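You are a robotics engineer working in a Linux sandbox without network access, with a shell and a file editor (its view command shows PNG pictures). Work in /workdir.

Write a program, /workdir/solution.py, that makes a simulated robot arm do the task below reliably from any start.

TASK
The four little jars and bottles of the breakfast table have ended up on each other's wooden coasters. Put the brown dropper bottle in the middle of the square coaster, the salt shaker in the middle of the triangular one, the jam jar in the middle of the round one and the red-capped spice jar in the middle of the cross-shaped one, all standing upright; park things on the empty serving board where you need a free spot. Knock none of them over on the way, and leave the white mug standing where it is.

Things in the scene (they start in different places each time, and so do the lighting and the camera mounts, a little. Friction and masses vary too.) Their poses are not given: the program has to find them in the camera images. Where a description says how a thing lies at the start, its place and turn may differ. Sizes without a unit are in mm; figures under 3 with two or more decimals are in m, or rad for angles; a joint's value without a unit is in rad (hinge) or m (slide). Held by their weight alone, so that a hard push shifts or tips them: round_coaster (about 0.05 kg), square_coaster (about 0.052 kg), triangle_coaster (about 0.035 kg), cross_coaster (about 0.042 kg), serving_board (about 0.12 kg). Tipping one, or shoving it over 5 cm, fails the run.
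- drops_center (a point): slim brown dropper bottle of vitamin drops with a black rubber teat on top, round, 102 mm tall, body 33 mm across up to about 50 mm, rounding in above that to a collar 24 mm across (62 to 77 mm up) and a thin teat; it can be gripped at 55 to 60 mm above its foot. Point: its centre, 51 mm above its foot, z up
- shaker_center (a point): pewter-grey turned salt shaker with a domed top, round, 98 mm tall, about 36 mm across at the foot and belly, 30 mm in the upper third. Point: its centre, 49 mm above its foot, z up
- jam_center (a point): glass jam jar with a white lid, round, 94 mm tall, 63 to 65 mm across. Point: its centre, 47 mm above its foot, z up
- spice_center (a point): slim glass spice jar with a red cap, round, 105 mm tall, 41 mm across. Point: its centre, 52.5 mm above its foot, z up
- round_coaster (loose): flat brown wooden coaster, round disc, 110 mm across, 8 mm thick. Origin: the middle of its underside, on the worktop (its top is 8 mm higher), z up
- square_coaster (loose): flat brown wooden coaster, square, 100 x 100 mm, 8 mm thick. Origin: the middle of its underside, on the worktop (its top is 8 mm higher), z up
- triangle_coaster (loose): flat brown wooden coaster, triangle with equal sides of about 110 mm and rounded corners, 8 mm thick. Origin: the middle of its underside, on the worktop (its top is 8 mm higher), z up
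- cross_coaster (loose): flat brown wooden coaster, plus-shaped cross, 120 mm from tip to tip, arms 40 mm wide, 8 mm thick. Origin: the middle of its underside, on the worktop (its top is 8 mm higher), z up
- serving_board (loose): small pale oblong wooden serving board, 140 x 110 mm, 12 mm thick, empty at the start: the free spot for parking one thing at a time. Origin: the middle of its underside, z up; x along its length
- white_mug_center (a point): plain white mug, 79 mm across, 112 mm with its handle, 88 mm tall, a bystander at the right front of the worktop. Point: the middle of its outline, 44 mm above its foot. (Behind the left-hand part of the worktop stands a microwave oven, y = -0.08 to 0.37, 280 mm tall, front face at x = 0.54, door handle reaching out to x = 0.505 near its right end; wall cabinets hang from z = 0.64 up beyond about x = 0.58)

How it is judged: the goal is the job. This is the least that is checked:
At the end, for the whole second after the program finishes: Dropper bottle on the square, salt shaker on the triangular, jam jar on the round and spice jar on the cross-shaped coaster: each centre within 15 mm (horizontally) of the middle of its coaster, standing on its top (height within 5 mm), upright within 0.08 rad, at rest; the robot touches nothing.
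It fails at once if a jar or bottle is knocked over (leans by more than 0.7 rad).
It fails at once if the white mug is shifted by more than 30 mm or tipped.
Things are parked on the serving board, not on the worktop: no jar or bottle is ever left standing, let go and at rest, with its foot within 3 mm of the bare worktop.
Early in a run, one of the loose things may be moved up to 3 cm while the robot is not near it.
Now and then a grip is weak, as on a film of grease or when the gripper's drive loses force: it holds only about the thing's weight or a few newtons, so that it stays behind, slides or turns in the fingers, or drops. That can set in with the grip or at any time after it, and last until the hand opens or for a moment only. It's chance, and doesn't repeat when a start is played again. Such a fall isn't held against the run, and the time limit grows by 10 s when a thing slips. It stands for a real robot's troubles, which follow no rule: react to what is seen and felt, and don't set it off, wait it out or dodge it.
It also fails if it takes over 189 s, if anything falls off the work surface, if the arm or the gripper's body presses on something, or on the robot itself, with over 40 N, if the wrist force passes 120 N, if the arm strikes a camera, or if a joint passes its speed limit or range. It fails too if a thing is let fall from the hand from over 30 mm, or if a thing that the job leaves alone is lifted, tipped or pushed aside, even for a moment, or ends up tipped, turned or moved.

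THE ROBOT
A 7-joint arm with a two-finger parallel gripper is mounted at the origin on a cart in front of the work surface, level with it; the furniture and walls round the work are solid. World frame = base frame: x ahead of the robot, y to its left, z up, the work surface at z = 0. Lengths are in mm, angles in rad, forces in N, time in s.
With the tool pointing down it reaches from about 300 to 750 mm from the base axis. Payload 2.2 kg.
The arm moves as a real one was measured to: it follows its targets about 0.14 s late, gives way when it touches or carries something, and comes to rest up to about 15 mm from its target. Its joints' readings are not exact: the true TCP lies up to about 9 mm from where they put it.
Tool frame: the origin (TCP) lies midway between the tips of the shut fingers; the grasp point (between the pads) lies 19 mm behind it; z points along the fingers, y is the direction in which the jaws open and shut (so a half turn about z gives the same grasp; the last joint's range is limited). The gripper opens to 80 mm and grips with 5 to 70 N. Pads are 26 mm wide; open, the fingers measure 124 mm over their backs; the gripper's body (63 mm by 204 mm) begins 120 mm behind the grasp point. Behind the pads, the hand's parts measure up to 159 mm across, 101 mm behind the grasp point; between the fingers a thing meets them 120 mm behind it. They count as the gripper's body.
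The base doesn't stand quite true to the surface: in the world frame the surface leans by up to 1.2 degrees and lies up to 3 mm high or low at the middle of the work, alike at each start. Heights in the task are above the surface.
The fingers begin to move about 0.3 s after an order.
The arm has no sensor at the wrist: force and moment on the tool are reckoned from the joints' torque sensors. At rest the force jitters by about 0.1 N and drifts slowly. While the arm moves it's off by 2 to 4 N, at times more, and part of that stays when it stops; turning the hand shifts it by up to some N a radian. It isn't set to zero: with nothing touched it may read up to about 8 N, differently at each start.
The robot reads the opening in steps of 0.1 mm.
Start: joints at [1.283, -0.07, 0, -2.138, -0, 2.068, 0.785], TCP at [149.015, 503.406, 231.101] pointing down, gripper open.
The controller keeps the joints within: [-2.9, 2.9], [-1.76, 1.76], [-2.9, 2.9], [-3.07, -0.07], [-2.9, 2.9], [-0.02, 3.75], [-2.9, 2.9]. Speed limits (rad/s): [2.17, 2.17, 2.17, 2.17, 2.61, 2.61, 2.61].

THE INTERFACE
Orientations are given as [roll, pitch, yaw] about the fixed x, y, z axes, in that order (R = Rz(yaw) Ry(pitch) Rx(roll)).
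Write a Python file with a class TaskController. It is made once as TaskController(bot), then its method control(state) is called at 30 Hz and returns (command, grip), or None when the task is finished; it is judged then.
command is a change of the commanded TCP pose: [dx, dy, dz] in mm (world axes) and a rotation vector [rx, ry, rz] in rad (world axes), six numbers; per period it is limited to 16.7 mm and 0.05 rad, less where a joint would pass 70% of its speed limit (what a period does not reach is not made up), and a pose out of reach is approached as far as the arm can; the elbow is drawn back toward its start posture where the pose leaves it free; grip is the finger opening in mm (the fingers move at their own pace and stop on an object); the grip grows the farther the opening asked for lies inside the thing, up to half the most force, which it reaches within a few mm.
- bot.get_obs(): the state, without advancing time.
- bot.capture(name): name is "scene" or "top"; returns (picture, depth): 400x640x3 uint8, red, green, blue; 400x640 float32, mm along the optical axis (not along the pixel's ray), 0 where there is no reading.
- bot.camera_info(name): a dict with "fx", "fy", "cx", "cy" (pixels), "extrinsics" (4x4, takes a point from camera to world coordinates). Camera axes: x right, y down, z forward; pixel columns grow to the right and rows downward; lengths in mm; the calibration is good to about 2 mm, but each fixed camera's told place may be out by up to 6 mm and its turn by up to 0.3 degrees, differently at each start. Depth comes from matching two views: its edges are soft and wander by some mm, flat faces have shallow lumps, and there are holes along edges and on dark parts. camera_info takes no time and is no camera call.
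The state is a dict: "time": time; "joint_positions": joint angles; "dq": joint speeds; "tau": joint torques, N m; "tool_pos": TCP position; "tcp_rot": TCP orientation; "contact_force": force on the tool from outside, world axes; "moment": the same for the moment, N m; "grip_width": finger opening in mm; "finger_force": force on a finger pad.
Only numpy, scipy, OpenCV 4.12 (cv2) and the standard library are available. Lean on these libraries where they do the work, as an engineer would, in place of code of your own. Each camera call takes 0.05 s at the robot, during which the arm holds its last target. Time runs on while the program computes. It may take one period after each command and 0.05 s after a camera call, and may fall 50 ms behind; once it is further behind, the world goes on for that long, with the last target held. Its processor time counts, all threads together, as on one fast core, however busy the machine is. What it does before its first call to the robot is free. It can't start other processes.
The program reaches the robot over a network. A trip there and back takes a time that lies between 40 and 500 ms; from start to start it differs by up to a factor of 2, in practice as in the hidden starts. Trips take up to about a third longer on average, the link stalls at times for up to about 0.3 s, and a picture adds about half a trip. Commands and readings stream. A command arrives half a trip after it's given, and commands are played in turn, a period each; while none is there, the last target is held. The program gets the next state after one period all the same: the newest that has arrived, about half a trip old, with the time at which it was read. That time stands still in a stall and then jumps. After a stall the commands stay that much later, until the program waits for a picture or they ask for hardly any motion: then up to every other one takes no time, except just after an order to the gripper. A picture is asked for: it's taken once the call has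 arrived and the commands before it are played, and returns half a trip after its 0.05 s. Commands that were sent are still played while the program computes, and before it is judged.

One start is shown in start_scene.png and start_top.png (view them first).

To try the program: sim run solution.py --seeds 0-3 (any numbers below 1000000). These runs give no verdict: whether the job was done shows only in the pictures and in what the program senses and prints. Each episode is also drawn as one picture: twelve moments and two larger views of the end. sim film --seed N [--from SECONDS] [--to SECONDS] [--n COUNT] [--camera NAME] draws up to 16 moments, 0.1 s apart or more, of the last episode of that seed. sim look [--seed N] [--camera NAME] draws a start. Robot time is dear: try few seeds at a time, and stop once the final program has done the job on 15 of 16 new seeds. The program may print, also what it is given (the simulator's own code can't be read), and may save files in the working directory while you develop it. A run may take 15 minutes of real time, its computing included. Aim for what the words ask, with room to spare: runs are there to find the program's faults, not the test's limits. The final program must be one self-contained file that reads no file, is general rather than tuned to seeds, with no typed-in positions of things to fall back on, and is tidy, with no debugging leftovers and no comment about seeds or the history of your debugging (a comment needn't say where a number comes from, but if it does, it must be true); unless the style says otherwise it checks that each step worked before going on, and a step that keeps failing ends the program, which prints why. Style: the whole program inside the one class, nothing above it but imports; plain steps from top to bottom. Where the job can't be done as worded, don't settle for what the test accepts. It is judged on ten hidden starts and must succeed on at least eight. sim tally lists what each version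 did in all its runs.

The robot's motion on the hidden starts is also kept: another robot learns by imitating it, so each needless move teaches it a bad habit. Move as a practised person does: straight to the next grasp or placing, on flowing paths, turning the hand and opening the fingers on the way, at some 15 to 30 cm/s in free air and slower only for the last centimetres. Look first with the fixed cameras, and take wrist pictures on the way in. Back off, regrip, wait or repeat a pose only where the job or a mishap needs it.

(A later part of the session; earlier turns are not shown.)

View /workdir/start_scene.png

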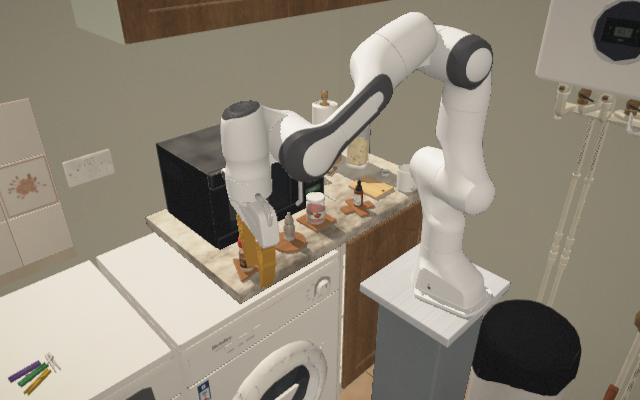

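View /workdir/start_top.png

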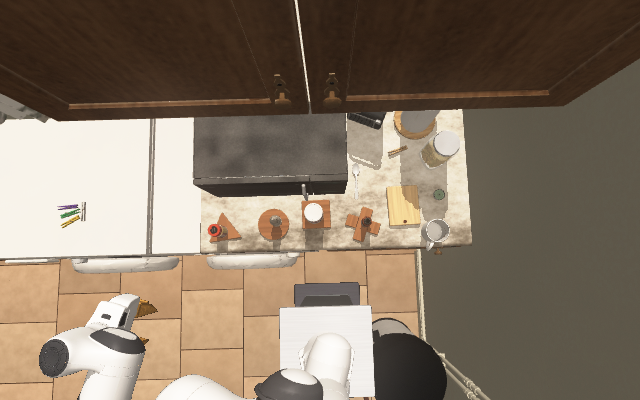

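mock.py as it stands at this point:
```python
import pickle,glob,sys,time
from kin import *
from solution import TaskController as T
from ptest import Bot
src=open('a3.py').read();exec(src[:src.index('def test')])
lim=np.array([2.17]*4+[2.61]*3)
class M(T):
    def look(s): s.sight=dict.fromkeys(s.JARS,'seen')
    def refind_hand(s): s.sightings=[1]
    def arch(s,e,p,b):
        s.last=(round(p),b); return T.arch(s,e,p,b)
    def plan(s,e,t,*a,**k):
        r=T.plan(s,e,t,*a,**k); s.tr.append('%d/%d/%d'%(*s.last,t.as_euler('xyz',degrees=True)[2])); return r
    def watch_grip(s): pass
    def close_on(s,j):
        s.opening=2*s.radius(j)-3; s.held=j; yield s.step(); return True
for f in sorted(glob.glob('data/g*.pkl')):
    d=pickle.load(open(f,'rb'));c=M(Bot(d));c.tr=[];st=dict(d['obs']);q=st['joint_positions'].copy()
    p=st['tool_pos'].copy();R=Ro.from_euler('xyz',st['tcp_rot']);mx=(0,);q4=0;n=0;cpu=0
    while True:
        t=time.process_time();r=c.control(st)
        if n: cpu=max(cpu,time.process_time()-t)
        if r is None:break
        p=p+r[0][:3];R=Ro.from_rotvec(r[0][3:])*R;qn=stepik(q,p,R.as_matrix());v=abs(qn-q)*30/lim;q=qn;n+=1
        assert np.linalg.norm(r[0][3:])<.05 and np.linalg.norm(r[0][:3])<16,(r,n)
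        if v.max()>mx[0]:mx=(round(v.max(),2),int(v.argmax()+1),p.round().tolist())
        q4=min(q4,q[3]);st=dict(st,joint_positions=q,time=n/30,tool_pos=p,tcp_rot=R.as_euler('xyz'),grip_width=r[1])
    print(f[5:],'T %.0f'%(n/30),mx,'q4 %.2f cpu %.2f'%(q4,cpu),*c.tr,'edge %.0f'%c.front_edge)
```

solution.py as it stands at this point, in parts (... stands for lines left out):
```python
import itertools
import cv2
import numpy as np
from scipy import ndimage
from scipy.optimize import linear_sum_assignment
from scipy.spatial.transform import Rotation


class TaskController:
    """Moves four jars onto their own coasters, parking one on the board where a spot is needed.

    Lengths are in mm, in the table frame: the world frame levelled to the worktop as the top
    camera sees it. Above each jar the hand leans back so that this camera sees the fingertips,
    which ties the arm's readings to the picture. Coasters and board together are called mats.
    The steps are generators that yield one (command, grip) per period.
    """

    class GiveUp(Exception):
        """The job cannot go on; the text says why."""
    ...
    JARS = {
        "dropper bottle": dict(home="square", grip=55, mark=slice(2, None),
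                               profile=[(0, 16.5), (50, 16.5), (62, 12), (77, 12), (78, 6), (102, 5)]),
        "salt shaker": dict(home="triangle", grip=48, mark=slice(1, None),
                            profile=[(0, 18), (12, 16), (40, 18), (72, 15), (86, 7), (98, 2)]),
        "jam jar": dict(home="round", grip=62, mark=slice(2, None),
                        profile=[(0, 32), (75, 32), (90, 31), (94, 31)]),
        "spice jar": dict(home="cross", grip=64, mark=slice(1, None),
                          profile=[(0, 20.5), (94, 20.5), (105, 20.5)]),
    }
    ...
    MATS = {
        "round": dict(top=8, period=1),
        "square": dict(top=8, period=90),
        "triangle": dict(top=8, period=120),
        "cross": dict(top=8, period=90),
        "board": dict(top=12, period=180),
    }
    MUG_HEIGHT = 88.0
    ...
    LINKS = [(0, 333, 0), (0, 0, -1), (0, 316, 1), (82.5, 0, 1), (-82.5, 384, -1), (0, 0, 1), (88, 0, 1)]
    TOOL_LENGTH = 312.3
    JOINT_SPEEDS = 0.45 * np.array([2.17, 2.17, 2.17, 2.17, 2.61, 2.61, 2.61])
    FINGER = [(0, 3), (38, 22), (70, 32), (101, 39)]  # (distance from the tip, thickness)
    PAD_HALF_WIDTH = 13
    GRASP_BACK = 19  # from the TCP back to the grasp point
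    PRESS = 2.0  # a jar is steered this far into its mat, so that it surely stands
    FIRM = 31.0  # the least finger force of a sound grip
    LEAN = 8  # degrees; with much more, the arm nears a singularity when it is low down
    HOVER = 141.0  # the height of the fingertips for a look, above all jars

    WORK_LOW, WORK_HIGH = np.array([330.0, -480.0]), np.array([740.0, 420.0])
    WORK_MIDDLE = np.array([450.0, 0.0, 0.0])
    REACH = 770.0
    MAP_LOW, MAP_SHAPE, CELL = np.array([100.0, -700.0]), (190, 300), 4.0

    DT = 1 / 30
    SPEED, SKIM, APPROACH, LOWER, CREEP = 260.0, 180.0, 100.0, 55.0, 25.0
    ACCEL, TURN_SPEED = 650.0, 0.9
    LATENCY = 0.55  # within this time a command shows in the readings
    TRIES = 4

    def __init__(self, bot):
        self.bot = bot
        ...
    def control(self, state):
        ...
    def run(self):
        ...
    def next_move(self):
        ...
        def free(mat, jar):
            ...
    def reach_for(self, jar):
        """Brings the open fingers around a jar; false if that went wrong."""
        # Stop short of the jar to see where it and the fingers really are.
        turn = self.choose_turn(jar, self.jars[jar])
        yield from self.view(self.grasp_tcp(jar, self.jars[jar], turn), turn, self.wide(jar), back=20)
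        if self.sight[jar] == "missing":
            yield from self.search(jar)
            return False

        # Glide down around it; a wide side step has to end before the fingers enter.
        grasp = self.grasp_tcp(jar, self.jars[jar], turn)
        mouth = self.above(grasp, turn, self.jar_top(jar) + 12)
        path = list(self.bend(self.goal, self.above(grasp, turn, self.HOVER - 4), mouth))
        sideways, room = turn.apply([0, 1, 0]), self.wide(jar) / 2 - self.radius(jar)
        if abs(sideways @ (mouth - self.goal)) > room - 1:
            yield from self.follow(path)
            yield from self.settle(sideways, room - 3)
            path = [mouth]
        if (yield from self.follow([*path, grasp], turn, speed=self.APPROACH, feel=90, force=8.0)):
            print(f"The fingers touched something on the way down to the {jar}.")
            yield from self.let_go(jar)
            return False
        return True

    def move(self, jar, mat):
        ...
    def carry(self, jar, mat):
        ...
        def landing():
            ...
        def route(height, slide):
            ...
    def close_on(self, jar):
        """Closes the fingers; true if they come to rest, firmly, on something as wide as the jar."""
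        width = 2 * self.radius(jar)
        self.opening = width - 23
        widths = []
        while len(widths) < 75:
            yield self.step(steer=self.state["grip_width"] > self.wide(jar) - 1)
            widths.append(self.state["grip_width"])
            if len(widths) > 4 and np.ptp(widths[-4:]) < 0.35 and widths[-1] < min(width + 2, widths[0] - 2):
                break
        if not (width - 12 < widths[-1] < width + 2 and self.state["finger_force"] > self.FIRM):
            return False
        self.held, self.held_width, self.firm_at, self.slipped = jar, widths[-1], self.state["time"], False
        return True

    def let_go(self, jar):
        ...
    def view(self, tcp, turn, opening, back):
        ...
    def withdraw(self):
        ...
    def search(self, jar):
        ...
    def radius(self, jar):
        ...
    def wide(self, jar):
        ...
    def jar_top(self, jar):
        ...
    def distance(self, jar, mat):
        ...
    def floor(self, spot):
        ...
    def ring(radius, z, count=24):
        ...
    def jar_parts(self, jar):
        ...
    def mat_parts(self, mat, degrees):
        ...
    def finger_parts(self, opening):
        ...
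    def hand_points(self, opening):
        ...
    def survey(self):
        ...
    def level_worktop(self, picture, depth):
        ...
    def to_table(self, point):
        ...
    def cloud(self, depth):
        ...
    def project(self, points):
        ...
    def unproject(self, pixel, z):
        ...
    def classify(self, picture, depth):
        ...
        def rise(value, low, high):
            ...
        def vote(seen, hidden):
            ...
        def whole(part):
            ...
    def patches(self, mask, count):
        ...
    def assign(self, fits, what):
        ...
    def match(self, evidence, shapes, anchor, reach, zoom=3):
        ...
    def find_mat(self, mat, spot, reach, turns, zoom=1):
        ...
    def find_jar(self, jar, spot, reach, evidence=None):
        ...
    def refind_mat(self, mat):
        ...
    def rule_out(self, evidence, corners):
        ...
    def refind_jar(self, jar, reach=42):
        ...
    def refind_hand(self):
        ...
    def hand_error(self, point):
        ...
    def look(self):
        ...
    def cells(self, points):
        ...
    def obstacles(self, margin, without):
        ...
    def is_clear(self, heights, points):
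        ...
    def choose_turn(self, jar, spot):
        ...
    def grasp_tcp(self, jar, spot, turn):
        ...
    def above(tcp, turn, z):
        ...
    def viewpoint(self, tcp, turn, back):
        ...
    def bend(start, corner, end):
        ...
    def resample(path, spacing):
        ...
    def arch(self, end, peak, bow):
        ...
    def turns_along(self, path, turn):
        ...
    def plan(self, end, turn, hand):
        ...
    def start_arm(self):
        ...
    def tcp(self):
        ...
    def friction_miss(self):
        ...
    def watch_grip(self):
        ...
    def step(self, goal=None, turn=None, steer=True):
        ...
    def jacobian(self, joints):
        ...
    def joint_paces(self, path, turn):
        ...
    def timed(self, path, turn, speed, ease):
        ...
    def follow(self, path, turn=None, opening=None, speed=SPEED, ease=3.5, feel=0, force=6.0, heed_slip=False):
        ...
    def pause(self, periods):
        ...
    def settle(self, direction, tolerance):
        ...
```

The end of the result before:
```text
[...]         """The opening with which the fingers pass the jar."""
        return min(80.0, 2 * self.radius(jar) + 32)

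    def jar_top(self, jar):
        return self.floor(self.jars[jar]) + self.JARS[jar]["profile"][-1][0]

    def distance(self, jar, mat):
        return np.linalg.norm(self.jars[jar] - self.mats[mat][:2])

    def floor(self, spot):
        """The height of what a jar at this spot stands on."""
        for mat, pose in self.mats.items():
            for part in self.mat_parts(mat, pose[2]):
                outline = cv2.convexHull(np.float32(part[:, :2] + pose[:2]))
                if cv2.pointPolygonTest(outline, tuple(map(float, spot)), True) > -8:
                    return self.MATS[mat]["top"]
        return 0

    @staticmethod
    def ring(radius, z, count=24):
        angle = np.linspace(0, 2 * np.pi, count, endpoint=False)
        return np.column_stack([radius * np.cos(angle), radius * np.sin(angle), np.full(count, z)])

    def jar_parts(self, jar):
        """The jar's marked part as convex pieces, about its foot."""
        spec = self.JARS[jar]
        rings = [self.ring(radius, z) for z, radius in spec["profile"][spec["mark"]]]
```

```bash
cd /workdir && cat > lat.py <<'E'
import pickle,sys,numpy as np
from scipy.spatial.transform import Rotation as Ro
np.set_printoptions(precision=1,suppress=True,linewidth=200)
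for tag in sys.argv[1:]:
    d=pickle.load(open('data/r_%s.pkl'%tag,'rb'));L=d['log']
    for k,e in d['ev']:
        if e!='close' or k+45>len(L):continue
        g=L[k]['goal'];s=Ro.from_rotvec(L[k]['turn']).apply([0,1,0]);seg=L[k-55:k+14];z=np.array([l['tcp'][2] for l in seg]);lat=np.array([(l['tcp']-g)@s for l in seg])
        if z.max()<125: continue
        print(tag,g.round(),'w %.0f'%L[k-1]['op'],np.array([lat[np.argmax(z<h)] for h in (130,115,100,85,70)]+[lat[-1]]))
E
python3 lat.py 37241 37579 35663 37156
```

```text
37241 [487. 325.  37.] w 68 [ 2.7  3.1  1.4  0.5  0.2 -0.1]
37241 [ 419. -136.   53.] w 73 [ 0.2  3.1  4.   4.1  3.7 -3. ]
37241 [454.  12.  41.] w 68 [-0.   3.6  5.5  5.7  5.5 -2.6]
37241 [437. 145.  44.] w 65 [-3.1 -2.9 -2.5 -2.2 -1.1  1. ]
37241 [ 543. -264.   51.] w 80 [-0.2  0.6  0.9  0.8  0.7  0.2]
37241 [452.  14.  48.] w 65 [-2.   0.2  2.1  3.1  4.2  1.7]
37579 [447. 320.  44.] w 65 [4.3 4.5 3.4 2.4 1.9 0.6]
37579 [ 425. -186.   51.] w 80 [ 0.6  2.8  2.6  2.2  0.7 -1.7]
37579 [437. 180.  48.] w 65 [3.6 5.5 5.2 4.3 3.3 0.5]
37579 [ 559. -269.   53.] w 73 [0.5 1.  1.  0.8 0.7 0.3]
37579 [475.  36.  37.] w 68 [-1.9 -0.   1.1  1.9  2.   2.2]
37579 [438. 180.  57.] w 73 [ 1.1  0.3  0.4  0.2 -0.1 -1.4]
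35663 [431. 190.  53.] w 73 [2.6 3.4 3.3 2.6 1.5 0.5]
35663 [431. 190.  53.] w 73 [4.1 5.9 5.7 5.  4.1 2.1]
35663 [432. 188.  53.] w 73 [2.9 5.2 5.1 4.4 3.8 1.8]
35663 [432. 186.  53.] w 73 [2.1 4.8 5.  4.4 3.8 2.1]
35663 [451.  16.  44.] w 65 [ 0.7  3.7  5.4  5.2  5.2 -2.6]
35663 [ 548. -262.   51.] w 80 [-0.4  0.5  0.8  0.8  0.9  0.3]
35663 [ 432. -170.   37.] w 68 [-1.4  1.5  4.8  5.6  4.6 -1.7]
35663 [479. 346.  57.] w 73 [ 4.9  3.6  2.   0.3 -0.  -1. ]
37156 [426. 323.  53.] w 73 [ 4.8  4.4  2.7  2.3  2.7 -0.3]
37156 [ 438. -151.   37.] w 68 [-0.1 -0.5 -0.5  0.4  0.7  0.5]
37156 [ 439. -145.   37.] w 68 [ 4.   4.   3.6  2.9  2.5 -0. ]
37156 [453. 146.  51.] w 80 [8.1 2.5 1.2 3.2 3.4 0.1]
37156 [ 524. -255.   44.] w 65 [ 0.   0.  -0.3 -0.2 -0.   0.3]
37156 [447.  22.  57.] w 73 [-2.2 -0.   1.3  2.   2.6  2.9]
```

```bash
cd /workdir && cat > ed.py <<'E'
exec(open('edl.py').read())
between('''        widths = []
''','''        return True

    def let_go''','''        readings = {}  # by time, as the link repeats a reading when it stalls
        for _ in range(75):
            yield self.step(steer=self.state["grip_width"] > self.wide(jar) - 1)
            readings[self.state["time"]] = gap = self.state["grip_width"]
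            latest = list(readings.values())[-4:]
            if len(latest) == 4 and np.ptp(latest) < 0.35 and gap < width + 2:
                break
        if not (width - 12 < gap < width + 2 and self.state["finger_force"] > self.FIRM):
            return False
        self.held, self.held_width, self.firm_at, self.slipped = jar, gap, self.state["time"], False
''')
rep('260.0, 180.0, 100.0,','260.0, 180.0, 110.0,')
rep("Above each jar the hand leans back so that","Just short of each jar the hand leans back so that")
rep('''    camera sees it. Just short of each jar the hand leans back so that this camera sees the fingertips,
    which ties the arm's readings to the picture. Coasters and board together are called mats.
    The steps are generators that yield one (command, grip) per period.''','''    camera sees it. Just short of each jar the hand leans back so that this camera sees the
    fingertips, which ties the arm's readings to the picture. Coasters and board together are
    called mats. The steps are generators that yield one (command, grip) per period.''')
save()
E
python3 ed.py; sed -n 310,600p solution.py
```

```text
    def finger_parts(self, opening):
        """The two fingers as convex pieces in the tool frame."""
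        return [np.array([[x, side * (opening / 2 + y), -back] for back, thick in self.FINGER
                          for x in (-self.PAD_HALF_WIDTH, self.PAD_HALF_WIDTH) for y in (0, thick)])
                for side in (-1, 1)]

    def hand_points(self, opening):
        """Points on fingers, body and wrist in the tool frame, for checking clearance."""
        body = [[x, y, z] for x in (-32, 32) for y in np.linspace(-102, 102, 9) for z in (-139, -205)]
        return np.vstack(self.finger_parts(opening) + [body, self.ring(50, -240, 8)])

    # ------------------------------------------------------------------ seeing

    def survey(self):
        """First look: the worktop's plane, the coasters, the jars, the board and all obstacles."""
        info = self.bot.camera_info("top")
        self.focal = np.array([info["fx"], info["fy"]])
        self.centre = np.array([info["cx"], info["cy"]])
        self.camera = np.array(info["extrinsics"], float)
        picture, depth = self.bot.capture("top")
        rows, columns = np.indices(depth.shape)
        self.rays = np.dstack([(np.dstack([columns, rows]) - self.centre) / self.focal,
                               np.ones(depth.shape)]).astype(np.float32)
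        self.level_worktop(picture, depth)
        self.classify(picture, depth)
        points = self.cloud(depth)
        spots = points[..., :2]
        inside = np.all(spots > self.WORK_LOW, axis=2) & (np.linalg.norm(spots, axis=2) < self.REACH)
        laden = cv2.dilate(self.height, cv2.getStructuringElement(cv2.MORPH_ELLIPSE, (41, 41))) > 60

        # First the board, then the coasters: each gets the patch of its colour that its outline fits.
        self.mats = {}
        coasters = [mat for mat in self.MATS if mat != "board"]
        for kind, mats, zone in (("board", ["board"], inside), ("coasters", coasters, inside & laden)):
            sites = self.patches(zone & (self.evidence[kind] > 0) & (self.height > 3), len(mats) + 1)
            fits = [[self.find_mat(mat, site, 45, range(0, self.MATS[mat]["period"], 10)) for site in sites]
                    for mat in mats]
            self.mats.update(zip(mats, self.assign(fits, kind)))
            for mat in mats:
                self.refind_mat(mat)

        # One jar stands on each coaster.
        fits = [[self.find_jar(jar, self.mats[mat][:2], 45) for mat in coasters] for jar in self.JARS]
        self.jars = dict(zip(self.JARS, self.assign(fits, "jars")))
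        self.sight = dict.fromkeys(self.JARS, "seen")

        # Whatever else rises from the worktop is an obstacle. Blurred edges are left out, and as
        # thin walls read too low, each obstacle counts as at least as tall as the mug.
        height = np.where(depth > 0, points[..., 2], 0)
        crest = cv2.dilate(height, np.ones((7, 7)))
        solid = (height > np.maximum(30, 0.7 * crest)) & (height < 330) & (points[..., 0] > self.WORK_LOW[0])
        for jar, spot in self.jars.items():
            solid[solid] = (np.linalg.norm(spots[solid] - spot, axis=1) > self.radius(jar) + 20) | (height[solid] > 125)
        self.clutter = cv2.dilate(np.uint8(solid), np.ones((7, 7))) > 0
        self.fixed = np.zeros(self.MAP_SHAPE, np.float32)
        np.maximum.at(self.fixed, self.cells(points[solid]), np.maximum(height[solid], self.MUG_HEIGHT))
        self.front_edge = np.percentile(points[inside & (depth > 0) & (np.abs(height) < 6), 0], 1)

    def level_worktop(self, picture, depth):
        """Fits a plane to the bare worktop and moves the camera into the table frame."""
        points = self.cloud(depth)
        bare = (np.all((points[..., :2] > self.WORK_LOW + 40) & (points[..., :2] < self.WORK_HIGH - 60), axis=2)
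                & (np.abs(points[..., 2]) < 25) & (cv2.cvtColor(picture, cv2.COLOR_RGB2HSV)[..., 1] < 75))
        points = points[bare] - self.WORK_MIDDLE
        if len(points) < 2000:
            raise self.GiveUp("the worktop is not in view")
        basis = np.column_stack([points[:, :2], np.ones(len(points))])
        flat = np.ones(len(points), bool)
        for _ in range(5):
            plane = np.linalg.lstsq(basis[flat], points[flat, 2], rcond=None)[0]
            flat = np.abs(points[:, 2] - basis @ plane) < 5
        self.slope = Rotation.from_rotvec([plane[1], -plane[0], 0])
        self.camera[:3, 3] = self.to_table(self.camera[:3, 3] - [0, 0, plane[2]])
        self.camera[:3, :3] = self.slope.inv().as_matrix() @ self.camera[:3, :3]

    def to_table(self, point):
        return self.slope.inv().apply(point - self.WORK_MIDDLE) + self.WORK_MIDDLE

    def cloud(self, depth):
        return cv2.transform(self.rays * depth[..., None], self.camera[:3])

    def project(self, points):
        local = (points - self.camera[:3, 3]) @ self.camera[:3, :3]
        return local[..., :2] / local[..., 2:] * self.focal + self.centre

    def unproject(self, pixel, z):
        ray = self.camera[:3, :3] @ np.append((pixel - self.centre) / self.focal, 1)
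        return (self.camera[:3, 3] + ray * (z - self.camera[2, 3]) / ray[2])[:2]

    def classify(self, picture, depth):
        """Evidence per pixel for each kind of thing: 1 for, -1 against, 0 where it is hidden."""
        def rise(value, low, high):
            return np.clip((value - low) / (high - low), 0, 1)

        def vote(seen, hidden):
            return seen - (1 - seen) * ~hidden

        def whole(part):
            image = np.zeros(depth.shape, np.float32)
            image[window] = part
            return image

        corners = self.project(np.array([[*self.WORK_LOW, 0], [*self.WORK_HIGH, 0]])).astype(int)
        (left, top), (right, bottom) = corners.min(axis=0) - 30, corners.max(axis=0) + 30
        window = np.s_[max(top, 0):bottom, max(left, 0):right]

        # Glare around bright areas lifts the black level and would wash out the colours.
        darkest = np.minimum.reduce(cv2.split(picture))
        bright = darkest[window] >= np.percentile(darkest[window], 75)
        light = np.float32(cv2.mean(picture[window], np.uint8(bright))[:3])
        black = cv2.blur(cv2.erode(darkest, np.ones((71, 71))), (61, 61))[window][..., None] * (light / light.min())
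        colour = np.clip((picture[window] - black) / (256 - black), 0, 1)
        hue, saturation, value = cv2.split(cv2.cvtColor(colour, cv2.COLOR_RGB2HSV))
        hue = (hue + 60) % 360 - 60

        # A hole in the depth takes the height of its highest neighbour.
        holes = depth[window] == 0
        height = cv2.transform(self.rays[window] * depth[window][..., None], self.camera[2:3])
        height[holes] = -999
        height = np.where(holes, cv2.dilate(height, np.ones((5, 5))), height)
        raised, overhead = height > 20, cv2.dilate(height, np.ones((5, 5))) > 128

        # Colours are judged against the coasters' wood. The amber fingers are both yellower and richer.
        wood = (saturation > 0.47) & (np.abs(height - 8) < 12)
        yellower, richer = (channel - np.median(channel[wood]) for channel in (hue, saturation))
        brown = rise(richer, -0.24, -0.13) * rise(np.abs(yellower), 11, 8) * (height > -30) * (height < 35)
        pale = rise(saturation, 0.15, 0.26) * rise(yellower, 1, 5) * rise(cv2.blur(height, (3, 3)), 4, 8) * ~raised
        amber = rise(yellower / 6.5 + richer / 0.12, 0.4, 0.85) * rise(richer, -0.12, 0) * (hue < 50) * (height > 25)

        # Colour gives a jar's sharp outline; where the depth leaves no doubt, less is asked of it.
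        dark = rise(value, 0.46, 0.3) * np.maximum(rise(saturation * value, 0.2, 0.1) * rise(height, 35, 50),
                                                   rise(height, 62, 72))
        grey = np.maximum(rise(saturation, 0.52, 0.4) * rise(value, 0.85, 0.75) * rise(height, 14, 26),
                          rise(height, 42, 52) * (saturation < 0.7)) * rise(value, 0.05, 0.1)
        white = rise(saturation, 0.3, 0.18) * rise(value, 0.35, 0.5) * rise(height, 45, 70)
        red = rise(saturation, 0.55, 0.7) * rise(yellower, -7, -12) * rise(value, 0.2, 0.3) * (height > 40)
        cap = np.maximum(red, rise(height, 98, 104) * (value < 0.5))

        self.height = whole(height)
        self.evidence = {
            "coasters": whole(vote(brown, raised)),
            "board": whole(vote(pale, raised)),
            "fingers": whole(vote(amber, (height > 190) & (saturation < 0.4))),
        }
        for jar, look in zip(self.JARS, (dark, grey, white, cap)):
            self.evidence[jar] = whole(vote(look * ~overhead, overhead | (amber > 0.5)))

    def patches(self, mask, count):
        """The middles of the largest patches in a mask."""
        mask, spots = mask.astype(np.float32), []
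        for _ in range(count):
            pixel = cv2.minMaxLoc(cv2.blur(cv2.blur(mask, (27, 27)), (11, 11)))[3]
            cv2.circle(mask, pixel, 22, 0, -1)
            spots.append(self.unproject(np.array(pixel), 10))
        return spots

    def assign(self, fits, what):
        """Gives each row of fits its own column, so that the total score is highest."""
        rows, columns = linear_sum_assignment([[fit["score"] for fit in row] for row in fits], maximize=True)
        chosen = [fits[row][column] for row, column in zip(rows, columns)]
        if min(fit["agreement"] for fit in chosen) < 0.2:
            raise self.GiveUp(f"the {what} cannot be recognised")
        return [fit["pose"] for fit in chosen]

    def match(self, evidence, shapes, anchor, reach, zoom=3):
        """Slides outlines over the evidence, up to `reach` from `anchor`, and returns the best fit.

        Each shape is a list of convex pieces, given as points about the anchor; `zoom` is the number
        of samples per pixel. In the fit, `seen` is the share of the outline that is not hidden,
        `agreement` the mean evidence there, and `gain` how much better it fits than at the anchor.
        """
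        pixel = self.project(anchor)
        shapes = [[(self.project(anchor + part) - pixel) * zoom for part in shape] for shape in shapes]
        half = int(max(np.abs(part).max() for shape in shapes for part in shape)) + 2
        slack = int(np.linalg.norm(self.project(anchor + [reach, 0, 0]) - pixel) * zoom) + 1
        size = 2 * half + 1
        patch = cv2.warpAffine(evidence, np.column_stack([np.eye(2) / zoom, pixel - (half + slack) / zoom]),
                               (size + 2 * slack,) * 2, flags=cv2.INTER_LINEAR | cv2.WARP_INVERSE_MAP)
        best = dict(score=-np.inf)
        for index, shape in enumerate(shapes):
            stencil = np.zeros((size, size), np.float32)
            for part in shape:
                cv2.fillConvexPoly(stencil, cv2.convexHull(np.int32((part + half) * 16)), 1, shift=4)
            scores = cv2.matchTemplate(patch, stencil, cv2.TM_CCORR)
            _, score, _, (u, v) = cv2.minMaxLoc(scores)
            if score > best["score"]:
                area = stencil.sum()
                seen = np.sum(np.abs(patch[v:v + size, u:u + size]) * stencil)
                plateau = np.argwhere(scores >= score - 0.08 * zoom * np.sqrt(area))[:, ::-1]
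                middle = plateau[np.linalg.norm(plateau - (u, v), axis=1) < 4 * zoom].mean(axis=0)
                best = dict(score=score, index=index, seen=seen / area, agreement=score / max(seen, 1),
                            gain=(score - scores[slack, slack]) / area,
                            pose=self.unproject(pixel + (middle - slack) / zoom, anchor[2]))
        return best

    def find_mat(self, mat, spot, reach, turns, zoom=1):
        fit = self.match(self.evidence["board" if mat == "board" else "coasters"],
                         [self.mat_parts(mat, turn) for turn in turns],
                         np.append(spot, self.MATS[mat]["top"]), reach, zoom)
        return dict(fit, pose=np.append(fit["pose"], turns[fit["index"]]))

    def find_jar(self, jar, spot, reach, evidence=None):
        parts = self.jar_parts(jar)
        middle = np.vstack(parts).mean(axis=0)
        fit = self.match(self.evidence[jar] if evidence is None else evidence, [[part - middle for part in parts]],
                         np.append(spot, self.floor(spot)) + middle, reach)
        return dict(fit, score=fit["agreement"] * fit["seen"])

    def refind_mat(self, mat):
        """Updates a mat's pose if it is in plain view, or if the part in view shows that it has moved."""
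        pose = self.mats[mat]
        fit = self.find_mat(mat, pose[:2], 40, pose[2] + np.array([0] if mat == "round" else [0, -4, 4]), zoom=2)
        if fit["agreement"] > 0.6 and (fit["seen"] > 0.7 or fit["seen"] > 0.2 and fit["gain"] > 0.06):
            self.mats[mat] = pose = fit["pose"]
        if mat == "board":  # in some lights it is as brown as a coaster
            outline = self.mat_parts(mat, pose[2])[0] + [*pose[:2], self.MATS[mat]["top"]]
            self.rule_out(self.evidence["coasters"], outline)

    def rule_out(self, evidence, corners):
        cv2.fillConvexPoly(evidence, cv2.convexHull(np.int32(np.rint(self.project(corners)))), -1)

    def refind_jar(self, jar, reach=42):
        """Updates a jar's place, and notes it as "seen" or "missing" unless it is hidden."""
        evidence = np.minimum(self.evidence[jar], ~self.clutter)
        for other in set(self.JARS) - {jar}:
            outline = np.vstack([self.ring(self.radius(other) + 4, z) for z in (10, 110)]) + [*self.jars[other], 0]
            self.rule_out(evidence, outline)
        fit = self.find_jar(jar, self.jars[jar], reach, evidence)

        # A fit counts only if it is taller than the jar would be lying.
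        u, v = np.int32(np.rint(self.project(np.append(fit["pose"], 85))))
        upright = self.height[v - 2:v + 3, u - 2:u + 3].max() > 2 * self.radius(jar) + 20
        if fit["agreement"] > 0.3 and fit["seen"] > 0.3 and upright:
            if fit["seen"] > 0.65 or fit["gain"] > 0.25:
                self.jars[jar], self.sight[jar] = fit["pose"], "seen"
        elif self.find_jar(jar, self.jars[jar], 0)["seen"] > 0.6:
            self.sight[jar] = "missing"

    def refind_hand(self):
        """Measures how far the fingers are from where the joint readings put them."""
        turn = self.slope.inv() * Rotation.from_euler("xyz", self.state["tcp_rot"])
        read = self.to_table(self.state["tool_pos"])
        fingers = [turn.apply(part) for part in self.finger_parts(self.state["grip_width"])]
        fit = self.match(self.evidence["fingers"], [fingers], read, 26)
        if fit["agreement"] < 0.5 or fit["seen"] < 0.1:
            return

        # The error is a shift with a slight turn and scale: a straight line in complex numbers.
        self.sightings.append((complex(*read[:2]), complex(*(fit["pose"] - read[:2]))))
        spots, errors = np.array(self.sightings).T
        spread = spots - spots.mean()
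        gradient = np.vdot(spread, errors) / (np.vdot(spread, spread) + 130 ** 2)
        before = self.hand_error(read)
        self.error_line = errors.mean() - gradient * spots.mean(), gradient
        self.goal = self.goal + self.hand_error(read) - before

    def hand_error(self, point):
        """Where the camera sees the hand, less where the joint readings put it."""
        error = self.error_line[0] + self.error_line[1] * complex(*point[:2])
        return np.array([error.real, error.imag, 0])

    def look(self):
        """Takes a top picture and updates whatever it shows well enough."""
        picture, depth = self.bot.capture("top")
        self.state = self.bot.get_obs()
        self.sent = [(self.state["time"], self.sent[-1][1])]
        self.classify(picture, depth)
        for mat in self.mats:
            self.refind_mat(mat)
        for jar in self.JARS:
            if jar != self.beside:
                self.refind_jar(jar)

    # ------------------------------------------------------------------ planning

    def cells(self, points):
        index = np.rint((points[..., :2] - self.MAP_LOW) / self.CELL).astype(int)
        return tuple(np.clip(index[..., axis], 0, self.MAP_SHAPE[axis] - 1) for axis in (0, 1))

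    def obstacles(self, margin, without):
        """Heights of the obstacles and of the jars not named in `without`, grown by a margin."""
        heights = self.fixed.copy()
        for jar in set(self.JARS) - set(without):
            row, column = self.cells(self.jars[jar])
            cv2.circle(heights, (int(column), int(row)), round(self.radius(jar) / self.CELL), self.jar_top(jar), -1)
        size = 2 * round(margin / self.CELL) + 1
        heights = cv2.dilate(heights, cv2.getStructuringElement(cv2.MORPH_ELLIPSE, (size, size)))
        return np.where(heights > 0, heights + margin * 1.5, -np.inf)

    def is_clear(self, heights, points):
        return np.all(points[..., 2] > heights[self.cells(points)])
```

```bash
cd /workdir && sed -i 's/np.ones((5, 5))) > 128/np.ones((5, 5))) > 132/' solution.py && OMP_NUM_THREADS=1 python3 mock.py | grep -c ^All; md5sum solution.py; sim run solution.py --seeds 100-103
```

```text
20
4a051c7c6737dc364e67196e427b30d9  solution.py
seed 100: ran (48.23 s, 0.17 s of it while the program computed)
  peaks (forces smoothed over 0.04 s; joint_speed as a share of its limit): {'wrist_N': 7.4, 'joint_speed': 0.44}
  printed:
    All four stand on their coasters; mm from the middle: dropper bottle 2, salt shaker 3, jam jar 1, spice jar 1.
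seed 101: ran (59.19 s, 0.16 s of it while the program computed)
  peaks (forces smoothed over 0.04 s; joint_speed as a share of its limit): {'wrist_N': 7.81, 'joint_speed': 0.45}
  printed:
    The grip on the dropper bottle is slipping.
    All four stand on their coasters; mm from the middle: dropper bottle 3, salt shaker 2, jam jar 3, spice jar 3.
seed 102: ran (47.33 s, 0.16 s of it while the program computed)
  peaks (forces smoothed over 0.04 s; joint_speed as a share of its limit): {'wrist_N': 5.5, 'joint_speed': 0.33}
  printed:
    All four stand on their coasters; mm from the middle: dropper bottle 2, salt shaker 3, jam jar 4, spice jar 2.
seed 103: ran (47.39 s, 0.19 s of it while the program computed)
  peaks (forces smoothed over 0.04 s; joint_speed as a share of its limit): {'wrist_N': 8.11, 'joint_speed': 0.32}
  printed:
    All four stand on their coasters; mm from the middle: dropper bottle 1, salt shaker 4, jam jar 3, spice jar 2.
seed 100 drawn, picture: /workdir/pics/film_46_100.png
seed 101 drawn, picture: /workdir/pics/film_46_101.png
seed 102 drawn, picture: /workdir/pics/film_46_102.png
seed 103 drawn, picture: /workdir/pics/film_46_103.png
4 run
```

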